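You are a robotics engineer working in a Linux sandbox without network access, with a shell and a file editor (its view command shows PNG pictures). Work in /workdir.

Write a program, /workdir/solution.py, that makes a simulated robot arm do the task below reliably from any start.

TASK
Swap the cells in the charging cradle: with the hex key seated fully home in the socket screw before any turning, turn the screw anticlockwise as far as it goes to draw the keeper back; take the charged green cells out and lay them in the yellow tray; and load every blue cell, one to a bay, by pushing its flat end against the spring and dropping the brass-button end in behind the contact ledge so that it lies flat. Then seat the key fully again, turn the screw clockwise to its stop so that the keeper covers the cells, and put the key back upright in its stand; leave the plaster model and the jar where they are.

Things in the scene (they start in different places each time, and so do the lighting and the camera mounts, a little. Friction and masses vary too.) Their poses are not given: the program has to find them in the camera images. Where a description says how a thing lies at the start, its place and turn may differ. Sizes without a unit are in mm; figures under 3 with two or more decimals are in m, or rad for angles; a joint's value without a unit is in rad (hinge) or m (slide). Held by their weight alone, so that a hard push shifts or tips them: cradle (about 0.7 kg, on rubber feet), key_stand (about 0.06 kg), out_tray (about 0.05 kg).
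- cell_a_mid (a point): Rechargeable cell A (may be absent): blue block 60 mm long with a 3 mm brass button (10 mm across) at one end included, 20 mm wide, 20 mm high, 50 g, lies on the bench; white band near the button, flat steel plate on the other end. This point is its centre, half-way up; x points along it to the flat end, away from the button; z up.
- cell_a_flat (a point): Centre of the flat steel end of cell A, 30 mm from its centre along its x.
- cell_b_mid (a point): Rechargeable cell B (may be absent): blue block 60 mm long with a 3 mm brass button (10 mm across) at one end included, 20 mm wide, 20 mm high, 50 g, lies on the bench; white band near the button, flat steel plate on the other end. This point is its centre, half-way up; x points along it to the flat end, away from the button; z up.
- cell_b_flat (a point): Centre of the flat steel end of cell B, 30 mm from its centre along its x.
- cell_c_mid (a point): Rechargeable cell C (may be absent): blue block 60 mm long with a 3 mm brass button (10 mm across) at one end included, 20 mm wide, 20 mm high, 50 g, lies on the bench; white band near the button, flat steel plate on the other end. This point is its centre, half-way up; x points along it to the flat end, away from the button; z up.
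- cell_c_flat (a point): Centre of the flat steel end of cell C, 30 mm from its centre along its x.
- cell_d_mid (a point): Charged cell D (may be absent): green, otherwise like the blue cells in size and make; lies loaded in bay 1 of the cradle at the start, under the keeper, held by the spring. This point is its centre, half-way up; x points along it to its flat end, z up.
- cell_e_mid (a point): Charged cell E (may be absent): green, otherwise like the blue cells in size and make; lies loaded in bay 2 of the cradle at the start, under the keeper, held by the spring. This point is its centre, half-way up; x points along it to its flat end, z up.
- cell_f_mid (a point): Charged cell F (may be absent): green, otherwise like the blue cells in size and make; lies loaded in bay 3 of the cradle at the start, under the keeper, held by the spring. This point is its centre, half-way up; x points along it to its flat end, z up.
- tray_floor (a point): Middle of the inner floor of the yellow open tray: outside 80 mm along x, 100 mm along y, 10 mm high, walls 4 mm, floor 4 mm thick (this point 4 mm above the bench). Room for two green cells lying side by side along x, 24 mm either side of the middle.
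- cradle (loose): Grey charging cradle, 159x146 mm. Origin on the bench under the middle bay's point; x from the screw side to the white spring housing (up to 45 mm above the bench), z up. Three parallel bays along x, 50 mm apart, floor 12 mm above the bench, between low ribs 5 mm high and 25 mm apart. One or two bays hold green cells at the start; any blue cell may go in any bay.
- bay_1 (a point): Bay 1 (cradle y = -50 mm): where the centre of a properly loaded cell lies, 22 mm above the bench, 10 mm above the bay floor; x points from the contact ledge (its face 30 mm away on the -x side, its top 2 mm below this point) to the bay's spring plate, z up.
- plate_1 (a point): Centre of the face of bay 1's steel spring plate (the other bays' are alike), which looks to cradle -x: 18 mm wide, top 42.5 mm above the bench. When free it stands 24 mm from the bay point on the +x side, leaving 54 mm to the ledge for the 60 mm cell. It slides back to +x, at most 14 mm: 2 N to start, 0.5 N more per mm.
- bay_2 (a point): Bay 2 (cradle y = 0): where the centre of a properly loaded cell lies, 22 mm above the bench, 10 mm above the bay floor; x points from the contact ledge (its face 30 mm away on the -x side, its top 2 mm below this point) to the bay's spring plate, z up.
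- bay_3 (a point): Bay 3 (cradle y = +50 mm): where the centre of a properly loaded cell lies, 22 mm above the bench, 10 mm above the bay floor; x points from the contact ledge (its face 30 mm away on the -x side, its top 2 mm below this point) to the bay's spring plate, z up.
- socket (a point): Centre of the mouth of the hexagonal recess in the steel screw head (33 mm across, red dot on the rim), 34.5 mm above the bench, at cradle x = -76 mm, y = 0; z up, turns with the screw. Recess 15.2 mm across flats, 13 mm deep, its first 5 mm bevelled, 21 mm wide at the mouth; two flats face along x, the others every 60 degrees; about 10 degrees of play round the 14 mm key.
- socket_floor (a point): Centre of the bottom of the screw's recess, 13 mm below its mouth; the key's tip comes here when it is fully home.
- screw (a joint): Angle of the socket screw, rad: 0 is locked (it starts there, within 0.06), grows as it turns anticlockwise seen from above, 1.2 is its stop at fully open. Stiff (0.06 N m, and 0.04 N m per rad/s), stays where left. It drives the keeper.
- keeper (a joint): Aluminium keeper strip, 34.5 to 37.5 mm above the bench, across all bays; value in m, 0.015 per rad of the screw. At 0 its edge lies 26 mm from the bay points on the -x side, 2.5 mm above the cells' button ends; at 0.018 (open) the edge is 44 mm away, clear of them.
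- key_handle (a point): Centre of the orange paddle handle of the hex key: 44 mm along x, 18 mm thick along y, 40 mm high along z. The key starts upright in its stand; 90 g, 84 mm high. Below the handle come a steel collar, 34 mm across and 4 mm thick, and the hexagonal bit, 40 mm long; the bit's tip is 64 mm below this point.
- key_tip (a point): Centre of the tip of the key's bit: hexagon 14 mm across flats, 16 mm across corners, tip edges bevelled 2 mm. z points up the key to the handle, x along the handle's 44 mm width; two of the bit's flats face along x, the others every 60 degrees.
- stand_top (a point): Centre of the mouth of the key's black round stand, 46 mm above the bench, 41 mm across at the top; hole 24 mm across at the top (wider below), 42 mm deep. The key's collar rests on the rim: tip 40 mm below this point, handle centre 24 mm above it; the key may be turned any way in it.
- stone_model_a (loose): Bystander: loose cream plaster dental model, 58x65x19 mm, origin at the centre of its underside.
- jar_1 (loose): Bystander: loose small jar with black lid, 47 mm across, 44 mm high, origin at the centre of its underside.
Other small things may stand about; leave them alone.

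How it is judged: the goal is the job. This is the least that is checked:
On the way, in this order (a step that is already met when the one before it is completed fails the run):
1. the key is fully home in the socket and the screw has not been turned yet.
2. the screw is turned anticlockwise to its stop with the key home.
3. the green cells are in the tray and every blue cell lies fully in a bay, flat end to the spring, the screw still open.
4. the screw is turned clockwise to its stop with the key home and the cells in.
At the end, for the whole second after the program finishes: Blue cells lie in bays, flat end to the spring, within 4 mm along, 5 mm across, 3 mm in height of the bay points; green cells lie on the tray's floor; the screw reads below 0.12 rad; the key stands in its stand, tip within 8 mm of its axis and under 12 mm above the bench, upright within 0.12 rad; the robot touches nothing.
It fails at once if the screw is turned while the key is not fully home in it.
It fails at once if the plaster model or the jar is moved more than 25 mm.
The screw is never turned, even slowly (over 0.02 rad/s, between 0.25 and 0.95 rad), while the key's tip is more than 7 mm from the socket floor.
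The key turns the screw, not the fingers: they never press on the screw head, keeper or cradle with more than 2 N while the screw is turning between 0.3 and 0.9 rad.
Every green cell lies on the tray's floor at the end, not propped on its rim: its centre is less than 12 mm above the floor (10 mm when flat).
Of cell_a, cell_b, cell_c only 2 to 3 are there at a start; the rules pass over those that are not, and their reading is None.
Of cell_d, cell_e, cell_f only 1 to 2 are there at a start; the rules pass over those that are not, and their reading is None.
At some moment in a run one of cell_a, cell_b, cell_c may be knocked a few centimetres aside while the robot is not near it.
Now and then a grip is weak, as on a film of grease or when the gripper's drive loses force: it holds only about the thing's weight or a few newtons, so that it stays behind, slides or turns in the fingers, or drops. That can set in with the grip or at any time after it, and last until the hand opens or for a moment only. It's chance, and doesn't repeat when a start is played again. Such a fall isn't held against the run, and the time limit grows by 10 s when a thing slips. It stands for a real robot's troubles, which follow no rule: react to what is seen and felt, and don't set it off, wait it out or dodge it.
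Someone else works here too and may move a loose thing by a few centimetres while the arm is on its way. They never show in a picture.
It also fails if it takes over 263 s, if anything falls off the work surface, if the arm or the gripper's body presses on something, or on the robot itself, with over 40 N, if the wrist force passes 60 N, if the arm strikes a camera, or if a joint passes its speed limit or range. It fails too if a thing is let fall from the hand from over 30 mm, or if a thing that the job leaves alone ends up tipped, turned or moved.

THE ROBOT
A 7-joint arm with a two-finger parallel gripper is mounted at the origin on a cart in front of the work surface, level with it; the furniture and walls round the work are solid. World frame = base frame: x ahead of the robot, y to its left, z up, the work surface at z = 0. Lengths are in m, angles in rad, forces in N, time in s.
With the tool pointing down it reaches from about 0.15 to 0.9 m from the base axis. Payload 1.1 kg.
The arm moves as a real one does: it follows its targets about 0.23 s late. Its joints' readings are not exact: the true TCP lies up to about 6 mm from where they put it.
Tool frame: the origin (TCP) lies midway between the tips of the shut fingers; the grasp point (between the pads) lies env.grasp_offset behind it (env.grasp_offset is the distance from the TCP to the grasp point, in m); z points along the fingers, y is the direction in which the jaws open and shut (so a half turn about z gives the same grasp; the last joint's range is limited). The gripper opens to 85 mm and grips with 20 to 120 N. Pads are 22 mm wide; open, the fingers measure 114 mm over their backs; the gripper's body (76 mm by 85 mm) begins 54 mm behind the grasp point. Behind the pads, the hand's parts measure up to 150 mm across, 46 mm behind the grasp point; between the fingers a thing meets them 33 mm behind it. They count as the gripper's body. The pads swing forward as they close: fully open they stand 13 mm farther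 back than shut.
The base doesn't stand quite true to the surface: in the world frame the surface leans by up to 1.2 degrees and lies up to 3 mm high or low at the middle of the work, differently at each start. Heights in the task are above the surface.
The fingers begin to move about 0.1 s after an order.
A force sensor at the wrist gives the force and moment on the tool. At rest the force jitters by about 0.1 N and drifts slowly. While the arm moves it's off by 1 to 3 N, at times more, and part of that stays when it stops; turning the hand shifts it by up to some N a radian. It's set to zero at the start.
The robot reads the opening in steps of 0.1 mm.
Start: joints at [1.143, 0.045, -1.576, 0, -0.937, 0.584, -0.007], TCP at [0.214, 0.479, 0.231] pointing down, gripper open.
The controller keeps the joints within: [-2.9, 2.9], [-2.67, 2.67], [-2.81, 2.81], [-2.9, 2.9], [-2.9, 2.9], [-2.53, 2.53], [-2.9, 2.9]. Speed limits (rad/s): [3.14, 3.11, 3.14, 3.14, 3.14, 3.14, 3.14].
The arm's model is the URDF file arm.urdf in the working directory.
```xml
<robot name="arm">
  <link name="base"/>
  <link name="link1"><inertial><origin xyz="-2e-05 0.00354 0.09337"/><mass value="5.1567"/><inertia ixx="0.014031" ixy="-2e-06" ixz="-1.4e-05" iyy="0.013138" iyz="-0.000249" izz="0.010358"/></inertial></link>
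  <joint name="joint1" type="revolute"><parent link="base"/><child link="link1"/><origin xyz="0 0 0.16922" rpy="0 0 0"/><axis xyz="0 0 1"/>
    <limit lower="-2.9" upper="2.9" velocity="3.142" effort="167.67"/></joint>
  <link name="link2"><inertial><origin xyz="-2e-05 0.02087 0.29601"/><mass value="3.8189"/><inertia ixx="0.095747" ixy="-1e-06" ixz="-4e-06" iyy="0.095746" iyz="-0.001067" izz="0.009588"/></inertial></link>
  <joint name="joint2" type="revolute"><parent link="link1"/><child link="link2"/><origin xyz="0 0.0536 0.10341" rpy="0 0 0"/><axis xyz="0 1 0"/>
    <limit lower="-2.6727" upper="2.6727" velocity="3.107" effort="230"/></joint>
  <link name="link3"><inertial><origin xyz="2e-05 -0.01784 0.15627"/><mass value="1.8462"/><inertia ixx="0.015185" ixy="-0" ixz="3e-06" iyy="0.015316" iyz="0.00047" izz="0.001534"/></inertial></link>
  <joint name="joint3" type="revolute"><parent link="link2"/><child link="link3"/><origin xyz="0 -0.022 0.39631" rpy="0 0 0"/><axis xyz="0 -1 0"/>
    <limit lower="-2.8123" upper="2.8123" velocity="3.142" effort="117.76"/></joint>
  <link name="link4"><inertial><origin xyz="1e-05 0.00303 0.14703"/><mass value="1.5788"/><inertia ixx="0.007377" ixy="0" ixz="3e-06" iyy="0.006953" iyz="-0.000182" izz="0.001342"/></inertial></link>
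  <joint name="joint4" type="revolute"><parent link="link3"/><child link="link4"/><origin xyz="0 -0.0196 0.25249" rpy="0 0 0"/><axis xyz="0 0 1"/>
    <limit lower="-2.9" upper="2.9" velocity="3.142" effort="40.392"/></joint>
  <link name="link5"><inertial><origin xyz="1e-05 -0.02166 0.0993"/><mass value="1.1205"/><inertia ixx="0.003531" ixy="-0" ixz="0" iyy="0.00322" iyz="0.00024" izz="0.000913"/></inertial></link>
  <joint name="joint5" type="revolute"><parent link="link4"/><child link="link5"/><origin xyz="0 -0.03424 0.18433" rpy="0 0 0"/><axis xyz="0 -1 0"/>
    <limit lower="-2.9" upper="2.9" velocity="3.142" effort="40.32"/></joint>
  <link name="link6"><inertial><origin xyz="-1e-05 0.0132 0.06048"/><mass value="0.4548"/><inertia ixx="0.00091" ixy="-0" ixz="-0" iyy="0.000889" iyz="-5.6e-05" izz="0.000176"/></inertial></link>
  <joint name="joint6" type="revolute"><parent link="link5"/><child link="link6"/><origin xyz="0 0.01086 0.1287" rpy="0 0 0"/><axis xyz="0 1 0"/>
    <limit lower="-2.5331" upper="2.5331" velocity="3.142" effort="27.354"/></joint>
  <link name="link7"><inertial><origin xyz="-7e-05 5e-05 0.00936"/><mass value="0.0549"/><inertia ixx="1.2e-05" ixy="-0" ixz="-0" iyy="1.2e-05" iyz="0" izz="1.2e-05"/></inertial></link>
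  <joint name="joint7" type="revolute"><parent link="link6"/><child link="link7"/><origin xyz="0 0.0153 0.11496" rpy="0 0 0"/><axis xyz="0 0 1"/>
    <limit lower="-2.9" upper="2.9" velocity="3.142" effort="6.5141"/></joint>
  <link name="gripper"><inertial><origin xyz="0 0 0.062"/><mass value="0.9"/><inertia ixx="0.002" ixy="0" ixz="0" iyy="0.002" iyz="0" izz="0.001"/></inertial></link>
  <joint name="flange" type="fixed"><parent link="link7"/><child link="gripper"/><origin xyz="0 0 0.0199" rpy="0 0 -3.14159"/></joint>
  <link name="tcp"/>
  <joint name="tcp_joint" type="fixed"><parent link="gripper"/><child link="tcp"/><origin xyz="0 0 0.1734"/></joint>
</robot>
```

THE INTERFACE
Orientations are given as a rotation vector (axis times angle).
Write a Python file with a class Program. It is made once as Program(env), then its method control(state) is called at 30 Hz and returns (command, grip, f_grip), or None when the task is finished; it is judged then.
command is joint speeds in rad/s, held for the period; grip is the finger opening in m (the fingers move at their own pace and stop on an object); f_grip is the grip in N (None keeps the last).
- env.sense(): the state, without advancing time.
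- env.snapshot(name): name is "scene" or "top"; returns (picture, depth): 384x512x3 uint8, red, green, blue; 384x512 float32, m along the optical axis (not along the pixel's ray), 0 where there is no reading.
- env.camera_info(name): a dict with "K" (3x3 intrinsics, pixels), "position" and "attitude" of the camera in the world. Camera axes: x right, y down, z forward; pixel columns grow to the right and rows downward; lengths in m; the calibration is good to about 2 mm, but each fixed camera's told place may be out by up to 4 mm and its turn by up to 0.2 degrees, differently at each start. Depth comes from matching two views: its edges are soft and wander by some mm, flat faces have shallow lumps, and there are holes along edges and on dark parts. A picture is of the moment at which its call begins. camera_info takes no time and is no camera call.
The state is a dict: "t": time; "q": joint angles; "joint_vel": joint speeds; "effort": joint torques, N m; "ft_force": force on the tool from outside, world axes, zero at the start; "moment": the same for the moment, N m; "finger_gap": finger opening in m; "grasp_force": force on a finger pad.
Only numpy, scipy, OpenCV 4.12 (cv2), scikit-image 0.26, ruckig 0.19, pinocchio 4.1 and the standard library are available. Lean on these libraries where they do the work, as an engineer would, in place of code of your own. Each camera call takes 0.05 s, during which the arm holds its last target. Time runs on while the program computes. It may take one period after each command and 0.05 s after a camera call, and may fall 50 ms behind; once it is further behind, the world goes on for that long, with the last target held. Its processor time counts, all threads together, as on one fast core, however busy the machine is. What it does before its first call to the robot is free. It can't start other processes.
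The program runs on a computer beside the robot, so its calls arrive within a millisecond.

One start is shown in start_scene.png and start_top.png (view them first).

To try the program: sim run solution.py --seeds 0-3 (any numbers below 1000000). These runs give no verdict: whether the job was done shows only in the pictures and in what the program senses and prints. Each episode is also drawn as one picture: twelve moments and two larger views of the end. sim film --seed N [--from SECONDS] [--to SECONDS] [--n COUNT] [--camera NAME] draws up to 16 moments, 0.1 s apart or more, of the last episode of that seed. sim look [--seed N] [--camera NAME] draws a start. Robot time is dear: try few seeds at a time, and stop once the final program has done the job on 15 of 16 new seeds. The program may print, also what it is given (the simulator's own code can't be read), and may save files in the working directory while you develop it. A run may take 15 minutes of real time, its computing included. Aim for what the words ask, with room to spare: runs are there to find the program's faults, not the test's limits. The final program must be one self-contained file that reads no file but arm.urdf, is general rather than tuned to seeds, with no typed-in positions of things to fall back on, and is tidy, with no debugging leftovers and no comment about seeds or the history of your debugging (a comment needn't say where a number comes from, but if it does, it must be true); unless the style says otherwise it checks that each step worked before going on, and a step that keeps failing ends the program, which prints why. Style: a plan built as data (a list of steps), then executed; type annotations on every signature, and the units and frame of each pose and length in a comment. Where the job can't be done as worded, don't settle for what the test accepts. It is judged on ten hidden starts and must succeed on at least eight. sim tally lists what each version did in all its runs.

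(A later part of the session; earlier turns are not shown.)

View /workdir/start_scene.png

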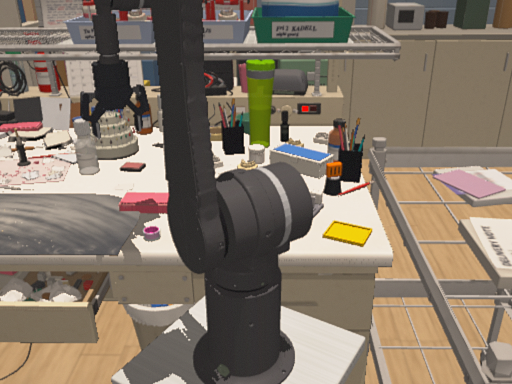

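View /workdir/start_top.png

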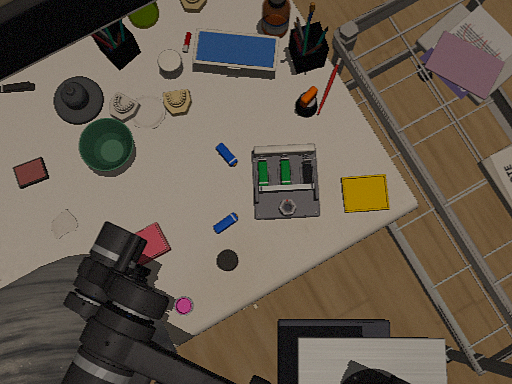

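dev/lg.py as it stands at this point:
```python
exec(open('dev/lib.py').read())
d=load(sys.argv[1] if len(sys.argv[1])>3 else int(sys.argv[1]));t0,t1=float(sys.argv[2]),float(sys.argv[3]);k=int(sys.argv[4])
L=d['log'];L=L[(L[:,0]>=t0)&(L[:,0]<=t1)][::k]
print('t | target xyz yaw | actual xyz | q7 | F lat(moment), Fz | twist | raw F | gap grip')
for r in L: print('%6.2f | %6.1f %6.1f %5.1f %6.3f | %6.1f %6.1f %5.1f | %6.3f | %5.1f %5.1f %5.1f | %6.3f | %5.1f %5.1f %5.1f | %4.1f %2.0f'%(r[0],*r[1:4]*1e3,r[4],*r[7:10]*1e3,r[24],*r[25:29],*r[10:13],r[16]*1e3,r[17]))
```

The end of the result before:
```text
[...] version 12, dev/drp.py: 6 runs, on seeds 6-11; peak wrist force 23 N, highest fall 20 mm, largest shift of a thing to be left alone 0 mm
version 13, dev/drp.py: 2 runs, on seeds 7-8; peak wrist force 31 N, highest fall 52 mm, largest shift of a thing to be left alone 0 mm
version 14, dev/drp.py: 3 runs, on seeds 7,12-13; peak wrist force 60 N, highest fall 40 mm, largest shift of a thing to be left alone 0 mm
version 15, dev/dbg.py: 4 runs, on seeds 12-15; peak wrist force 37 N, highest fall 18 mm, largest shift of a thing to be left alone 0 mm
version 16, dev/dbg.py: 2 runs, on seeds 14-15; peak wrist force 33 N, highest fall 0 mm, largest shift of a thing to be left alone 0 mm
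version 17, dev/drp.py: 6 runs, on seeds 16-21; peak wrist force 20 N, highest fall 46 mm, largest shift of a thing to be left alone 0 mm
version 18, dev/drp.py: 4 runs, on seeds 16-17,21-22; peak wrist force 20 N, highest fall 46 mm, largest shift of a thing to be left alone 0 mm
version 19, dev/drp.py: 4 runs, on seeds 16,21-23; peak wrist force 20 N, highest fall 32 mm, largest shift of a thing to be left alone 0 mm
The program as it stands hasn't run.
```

```bash
cd /workdir && python dev/lg.py 2472 34.0 38.2 3; python dev/lg.py 2425 36.6 42 4;  cp dev/runs/*4523.pkl dev/keep; python - <<'E'
exec(open('dev/lib.py').read())
d=load('4523');ims=[]
for p in d['pics']:
    if 42<p['t']<80:
        S=[];c=p['hand'][:3]
        if p['load']: L=Load(*p['load']);S=placed(p['hand'],placed(L.grip,placed(pose(yaw=1.57),KEY)));print(L.grip)
        else:
            h=pose(.3609,.1141,.0144,4.1125,1.3109) if p['t']<50 else pose(.4773,.3034,.013,1.89,1.76);c=h[:3];S=placed(key_by_handle(h),placed(pose(yaw=1.57),KEY))
        ims.append(overlay(p['pic'],S,c,600,7,'%.1f'%p['t']))
sheet(ims,3)
E
sim film --seed 23 --from 64 --to 77 --n 8 --camera scene
```

View /workdir/pics/a.png

```text
t | target xyz yaw | actual xyz | q7 | F lat(moment), Fz | twist | raw F | gap grip
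 34.01 |  435.5  252.4  78.8  1.271 |  435.9  254.1  77.9 | -0.711 |  -1.0  -3.2   8.5 | -0.077 |  -0.7  -2.5   7.2 | 17.1 60
 34.11 |  435.5  252.4  78.8  1.291 |  435.9  254.1  77.9 | -0.731 |  -0.9  -3.3   8.8 | -0.076 |  -0.5  -2.2   7.5 | 17.1 60
 34.21 |  435.5  252.3  78.7  1.311 |  435.9  254.1  77.9 | -0.751 |  -0.6  -3.3   8.1 | -0.069 |   0.4  -2.6   6.9 | 17.1 60
 34.31 |  435.5  252.3  78.7  1.331 |  436.0  254.1  77.9 | -0.771 |  -0.8  -3.4   7.9 | -0.060 |  -0.4  -3.7   6.6 | 17.1 60
 34.41 |  435.5  252.4  78.6  1.351 |  436.0  254.1  77.9 | -0.791 |  -1.1  -2.8   7.8 | -0.068 |  -0.8  -2.8   6.5 | 17.1 60
 34.51 |  435.5  252.4  78.6  1.371 |  436.0  254.1  77.9 | -0.811 |  -1.1  -2.9   7.8 | -0.082 |  -0.2  -2.6   6.5 | 17.1 60
 34.61 |  435.5  252.4  78.6  1.371 |  436.1  254.1  77.9 | -0.831 |  -1.0  -3.0   8.0 | -0.131 |  -0.5  -2.6   6.8 | 17.1 60
 34.71 |  435.5  252.4  78.6  1.331 |  436.0  254.1  77.9 | -0.848 |  -0.9  -3.1   8.3 | -0.130 |  -0.1  -2.5   7.0 | 17.1 60
 34.81 |  435.6  252.4  78.7  1.291 |  436.0  254.1  77.9 | -0.847 |  -0.9  -3.0   8.3 | -0.077 |  -0.2  -2.4   7.0 | 17.1 60
 34.91 |  435.5  252.4  78.7  1.251 |  436.1  254.1  77.9 | -0.828 |  -1.3  -3.0   8.3 |  0.023 |  -1.8  -2.8   7.1 | 17.1 60
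 35.01 |  435.4  252.5  78.7  1.330 |  436.0  254.1  77.9 | -0.799 |  -1.5  -2.6   8.4 |  0.040 |  -1.3  -1.9   7.1 | 17.1 60
 35.11 |  435.3  252.5  78.7  1.330 |  436.0  254.1  77.9 | -0.799 |  -1.5  -2.6   8.3 |  0.023 |  -1.1  -2.6   7.0 | 17.1 60
 35.21 |  435.3  252.6  78.7  1.330 |  436.0  254.1  77.9 | -0.808 |  -1.4  -2.7   8.1 | -0.030 |  -0.9  -2.4   6.8 | 17.1 60
 35.31 |  434.7  252.2  79.4  1.330 |  435.4  253.7  77.9 | -0.814 |  -1.3  -2.7   8.1 | -0.059 |  -0.6  -2.3   6.8 | 17.1 60
 35.41 |  434.7  252.2  81.6  1.330 |  435.4  253.7  77.9 | -0.817 |  -1.3  -2.7   7.8 | -0.045 |  -0.5  -2.5   6.5 | 17.1 60
 35.51 |  434.8  252.2  83.9  1.330 |  435.4  253.7  77.9 | -0.819 |  -0.1  -2.4   6.9 | -0.083 |   0.5  -1.9   5.6 | 17.1 60
 35.61 |  435.3  252.4  86.1  1.330 |  435.2  253.6  78.3 | -0.820 |   2.0  -1.0  -4.2 | -0.073 |   2.1  -0.8  -5.5 | 17.1 59
 35.71 |  435.5  252.7  88.3  1.330 |  434.8  253.1  79.8 | -0.821 |   1.7  -0.3  -3.8 | -0.052 |   1.5   0.3  -5.1 | 17.1 59
 35.81 |  435.5  252.6  90.5  1.330 |  434.1  252.2  81.9 | -0.821 |   1.7  -0.2  -4.7 | -0.044 |   2.2   0.1  -6.0 | 17.1 59
 35.91 |  435.4  252.2  92.7  1.330 |  434.5  252.0  85.2 | -0.821 |   1.6  -0.9  -4.2 | -0.047 |   1.8  -0.6  -5.5 | 17.1 59
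 36.01 |  435.6  251.9  94.9  1.330 |  435.3  252.0  88.6 | -0.822 |   1.6  -0.9  -5.2 | -0.044 |   1.4  -1.0  -6.4 | 17.1 59
 36.11 |  436.0  251.8  95.7  1.330 |  435.9  252.0  91.6 | -0.822 |   1.9  -0.7  -4.8 | -0.043 |   1.6  -1.3  -6.0 | 17.1 59
 36.21 |  436.5  251.8  95.7  1.330 |  436.4  252.0  94.0 | -0.823 |   1.8  -0.6  -4.6 | -0.026 |   2.1  -0.3  -5.8 | 17.1 59
 36.31 |  436.9  251.7  95.7  1.330 |  436.8  251.9  95.4 | -0.823 |   1.7  -0.3  -4.2 | -0.026 |   1.7  -0.3  -5.5 | 17.1 59
 36.41 |  437.2  251.7  95.7  1.330 |  437.1  251.7  96.0 | -0.824 |   1.2   0.1  -4.2 | -0.031 |   1.4   0.2  -5.4 | 17.1 59
 36.51 |  437.2  251.7 100.0  1.330 |  437.2  251.8  96.4 | -0.824 |   1.1  -0.3  -4.2 | -0.034 |   1.4  -0.4  -5.4 | 17.1 59
 36.61 |  437.2  251.7 111.6  1.330 |  437.4  251.8  97.0 | -0.825 |   1.9  -0.4  -4.6 | -0.020 |   2.0   0.3  -5.9 | 17.1 59
 36.71 |  437.2  251.7 120.8  1.330 |  437.2  251.5 100.3 | -0.825 |   1.9  -0.4  -5.4 | -0.026 |   1.8  -0.3  -6.6 | 17.1 59
 36.81 |  437.2  251.7 122.1  1.330 |  437.3  251.6 108.3 | -0.825 |   1.6  -0.6  -4.7 | -0.024 |   0.9  -0.9  -6.0 | 17.1 59
 36.91 |  437.1  251.7 122.2  1.324 |  438.2  252.1 116.4 | -0.825 |   1.5  -0.4  -5.2 | -0.011 |   2.7  -0.3  -6.5 | 17.1 59
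 37.01 |  437.1  251.8 122.4  1.285 |  438.2  252.4 120.5 | -0.825 |   1.4  -0.4  -4.0 | -0.018 |   1.7  -0.4  -5.3 | 17.1 59
 37.11 |  437.0  252.0 122.9  1.202 |  437.1  252.0 122.0 | -0.822 |   1.4  -0.4  -4.8 | -0.013 |   1.6   0.2  -6.0 | 17.1 59
 37.21 |  436.8  252.2 123.6  1.077 |  438.5  253.5 124.9 | -0.809 |   0.1   0.1   1.7 |  0.002 |  -0.5   1.1   0.4 | 17.1 60
 37.31 |  436.6  252.4 124.5  0.931 |  439.3  254.3 126.5 | -0.788 |   0.0  -0.2  -0.3 | -0.013 |   0.1   0.8  -1.6 | 17.1 60
 37.41 |  436.4  252.7 125.4  0.784 |  437.1  253.7 126.5 | -0.761 |  -0.0  -0.6   0.4 | -0.012 |   0.2   0.6  -0.9 | 17.1 60
 37.51 |  436.2  253.0 126.2  0.636 |  435.2  253.5 126.6 | -0.734 |  -0.0  -0.8   0.7 |  0.011 |   0.1  -1.1  -0.5 | 17.1 60
 37.61 |  436.0  253.2 127.1  0.489 |  434.4  253.7 127.2 | -0.708 |  -0.1  -1.2   1.5 | -0.014 |   1.3  -0.2   0.2 | 17.1 60
 37.71 |  435.8  253.5 128.0  0.342 |  434.2  254.0 127.8 | -0.685 |  -0.1  -1.5   0.6 | -0.014 |   0.5   1.3  -0.6 | 17.1 60
 37.81 |  435.6  253.7 128.8  0.200 |  435.4  254.1 129.0 | -0.662 |  -0.2  -1.9   0.2 | -0.004 |  -0.3   0.2  -1.1 | 17.1 60
 37.91 |  435.5  253.9 129.5  0.090 |  437.5  253.8 131.5 | -0.638 |  -0.1  -2.1   1.4 | -0.007 |   1.0  -0.9   0.2 | 17.1 60
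 38.01 |  435.4  254.0 129.9  0.024 |  437.8  253.6 132.3 | -0.611 |  -0.2  -2.4   1.7 | -0.007 |  -0.3  -0.6   0.4 | 17.1 60
 38.11 |  435.4  254.1 130.0  0.001 |  438.4  253.2 132.7 | -0.587 |  -0.1  -2.7  -0.6 | -0.022 |   0.2   0.2  -1.9 | 17.1 60
t | target xyz yaw | actual xyz | q7 | F lat(moment), Fz | twist | raw F | gap grip
 36.62 |  447.8  186.6  79.4  1.054 |  448.4  186.8  80.0 | -0.655 |   0.1  -0.1   0.8 |  0.011 |  -0.3   0.2  -0.4 | 36.8  0
 36.75 |  447.8  186.6  79.4  1.054 |  448.4  186.8  80.0 | -0.653 |   0.1  -0.1   1.0 | -0.007 |  -0.2   0.1  -0.2 | 36.8  0
 36.88 |  447.8  186.6  79.4  1.054 |  448.4  186.8  80.0 | -0.653 |   0.1   0.1   0.9 |  0.019 |  -0.2   0.3  -0.3 | 23.5  0
 37.02 |  447.8  186.6  79.0  1.055 |  448.4  186.8  80.1 | -0.653 |   0.1  -0.0   2.1 |  0.003 |  -0.3  -0.0   0.9 | 16.9 60
 37.15 |  447.8  186.6  78.3  1.077 |  448.4  186.8  80.1 | -0.653 |   0.1   0.0   2.4 |  0.007 |  -0.3  -0.2   1.3 | 16.9 60
 37.28 |  447.8  186.6  78.1  1.104 |  448.4  186.8  80.1 | -0.662 |   0.1  -0.1   1.8 |  0.006 |  -0.2  -0.1   0.6 | 16.9 60
 37.42 |  447.8  186.6  78.0  1.130 |  448.4  186.8  80.1 | -0.683 |  -0.2  -0.3   2.2 |  0.003 |  -0.4  -0.3   1.0 | 16.9 60
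 37.55 |  447.9  186.6  78.4  1.157 |  448.5  186.8  80.1 | -0.707 |  -0.7  -0.7   5.2 | -0.003 |  -0.8  -0.8   4.0 | 16.9 60
 37.68 |  448.1  186.5  78.8  1.184 |  448.6  186.9  80.1 | -0.733 |  -0.6  -1.0   6.3 | -0.001 |  -0.7  -0.9   5.2 | 16.9 60
 37.82 |  448.1  186.4  78.9  1.210 |  448.7  186.8  80.1 | -0.760 |  -1.1  -0.8   5.7 | -0.004 |  -0.9  -0.9   4.5 | 16.9 60
 37.95 |  448.1  186.4  79.0  1.237 |  448.7  186.7  80.1 | -0.787 |  -1.5  -0.9   6.1 | -0.044 |  -1.7  -1.2   5.0 | 16.9 60
 38.08 |  448.0  186.2  79.0  1.264 |  448.8  186.6  80.1 | -0.813 |  -1.7  -1.1   6.3 | -0.018 |  -1.2  -0.5   5.1 | 16.9 60
 38.22 |  447.9  186.1  79.0  1.290 |  448.8  186.5  80.1 | -0.840 |  -2.0  -1.2   6.1 | -0.040 |  -2.9  -1.0   5.0 | 16.9 60
 38.35 |  447.7  186.0  79.1  1.317 |  448.8  186.5  80.1 | -0.867 |  -2.3  -1.0   7.2 | -0.029 |  -3.1  -0.8   6.0 | 16.9 60
 38.48 |  447.6  186.0  79.5  1.344 |  448.8  186.4  80.0 | -0.894 |  -2.3  -1.0   8.9 | -0.025 |  -2.6  -0.9   7.8 | 16.9 60
 38.62 |  447.5  186.0  79.6  1.370 |  448.8  186.4  80.0 | -0.920 |  -2.5  -0.7   8.7 | -0.027 |  -2.5  -0.8   7.5 | 16.9 60
 38.75 |  447.5  186.0  79.5  1.397 |  448.8  186.4  80.0 | -0.947 |  -2.3  -0.9   8.4 | -0.058 |  -2.6  -1.2   7.2 | 16.9 60
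 38.88 |  447.6  185.9  79.5  1.424 |  448.8  186.4  80.0 | -0.974 |  -1.5  -1.0   7.5 | -0.067 |  -1.9  -0.7   6.4 | 16.9 60
 39.02 |  447.9  185.9  79.4  1.450 |  448.8  186.4  80.0 | -1.000 |  -1.0  -1.0   7.9 | -0.085 |  -1.0  -1.0   6.7 | 16.9 60
 39.15 |  448.1  186.0  79.4  1.457 |  448.9  186.4  80.0 | -1.027 |  -0.9  -0.3   8.0 | -0.095 |  -1.3  -0.4   6.9 | 16.9 60
 39.28 |  448.3  186.1  79.3  1.404 |  448.9  186.3  80.0 | -1.046 |  -0.6  -0.2   7.5 | -0.108 |  -0.8   0.0   6.3 | 16.9 60
 39.42 |  448.4  186.1  79.4  1.350 |  448.9  186.3  80.0 | -1.032 |  -1.0  -0.3   7.8 |  0.008 |  -0.6   0.3   6.6 | 16.9 60
 39.55 |  448.2  186.2  79.4  1.414 |  448.8  186.4  80.0 | -0.995 |  -1.8  -0.3   8.2 |  0.040 |  -2.1  -0.4   7.0 | 16.9 60
 39.68 |  448.0  186.2  79.4  1.414 |  448.8  186.4  80.0 | -0.997 |  -1.6  -0.3   7.8 |  0.022 |  -1.6  -0.1   6.6 | 16.9 60
 39.82 |  448.1  186.2  79.4  1.414 |  448.8  186.4  80.0 | -1.007 |  -1.1  -0.4   7.6 | -0.033 |  -1.6  -0.4   6.5 | 16.9 60
 39.95 |  445.8  186.1  82.4  1.414 |  446.5  186.3  80.0 | -1.011 |  -1.0  -0.5   7.3 | -0.040 |  -0.9  -0.3   6.1 | 16.9 60
 40.08 |  445.9  186.1  85.3  1.414 |  446.5  186.3  80.0 | -1.013 |  -1.0  -0.5   7.5 | -0.048 |  -0.9  -0.4   6.3 | 16.9 60
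 40.22 |  446.2  186.2  88.3  1.414 |  446.4  186.3  80.1 | -1.014 |   1.4   0.2   0.4 | -0.043 |   1.5   0.5  -0.8 | 16.9 59
 40.35 |  446.4  185.9  91.2  1.414 |  444.4  185.4  81.5 | -1.014 |   2.0  -0.3  -4.4 |  0.020 |   1.7  -0.4  -5.6 | 16.9 59
 40.48 |  446.0  185.5  94.2  1.414 |  445.0  185.6  86.4 | -1.014 |   1.4  -1.1  -4.4 |  0.016 |   2.0  -0.9  -5.5 | 16.9 59
 40.62 |  446.2  185.4  96.4  1.414 |  446.0  185.8  91.0 | -1.015 |   1.6  -0.9  -4.9 |  0.001 |   2.1  -0.4  -6.0 | 16.9 59
 40.75 |  446.8  185.4  96.4  1.414 |  446.8  185.8  94.7 | -1.015 |   1.9  -0.8  -4.0 | -0.027 |   1.8  -1.2  -5.1 | 16.9 59
 40.88 |  447.5  185.4  96.4  1.414 |  447.2  185.8  96.3 | -1.016 |   1.9  -0.6  -4.7 | -0.007 |   2.0  -0.5  -5.9 | 16.9 59
 41.02 |  447.6  185.4  98.3  1.414 |  447.5  185.7  97.0 | -1.016 |   1.4  -0.3  -4.9 | -0.010 |   1.6  -0.6  -6.1 | 16.9 59
 41.15 |  447.6  185.4 112.8  1.414 |  447.7  185.7  97.8 | -1.016 |   1.9  -0.2  -5.6 |  0.005 |   1.9  -0.5  -6.7 | 16.9 59
 41.28 |  447.6  185.4 124.1  1.414 |  447.4  185.4 103.5 | -1.017 |   2.0  -0.4  -5.1 | -0.009 |   2.1  -0.7  -6.2 | 16.9 59
 41.42 |  447.6  185.4 124.6  1.412 |  448.3  185.7 115.5 | -1.017 |   1.7  -0.4  -4.6 | -0.005 |   0.8  -1.0  -5.8 | 16.9 59
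 41.55 |  447.6  185.6 124.8  1.364 |  448.9  185.8 122.6 | -1.017 |   1.5  -0.1  -4.3 |  0.000 |   1.1   0.1  -5.4 | 16.9 59
 41.68 |  447.5  186.0 125.3  1.228 |  447.2  185.1 124.5 | -1.009 |   1.1  -0.6  -5.5 |  0.011 |   1.0  -0.9  -6.6 | 16.9 59
 41.82 |  447.5  186.6 126.1  1.020 |  449.9  187.1 128.1 | -0.980 |   0.2  -0.2   0.6 |  0.011 |  -0.7   0.1  -0.6 | 16.9 60
 41.95 |  447.4  187.2 127.0  0.798 |  449.1  187.5 129.0 | -0.932 |   0.1  -0.5   1.1 |  0.014 |   0.4   0.2  -0.0 | 16.9 60
[-0.0491  0.     -0.0353  0.      0.88    0.    ]
picture: /workdir/pics/part_3_23.png
```

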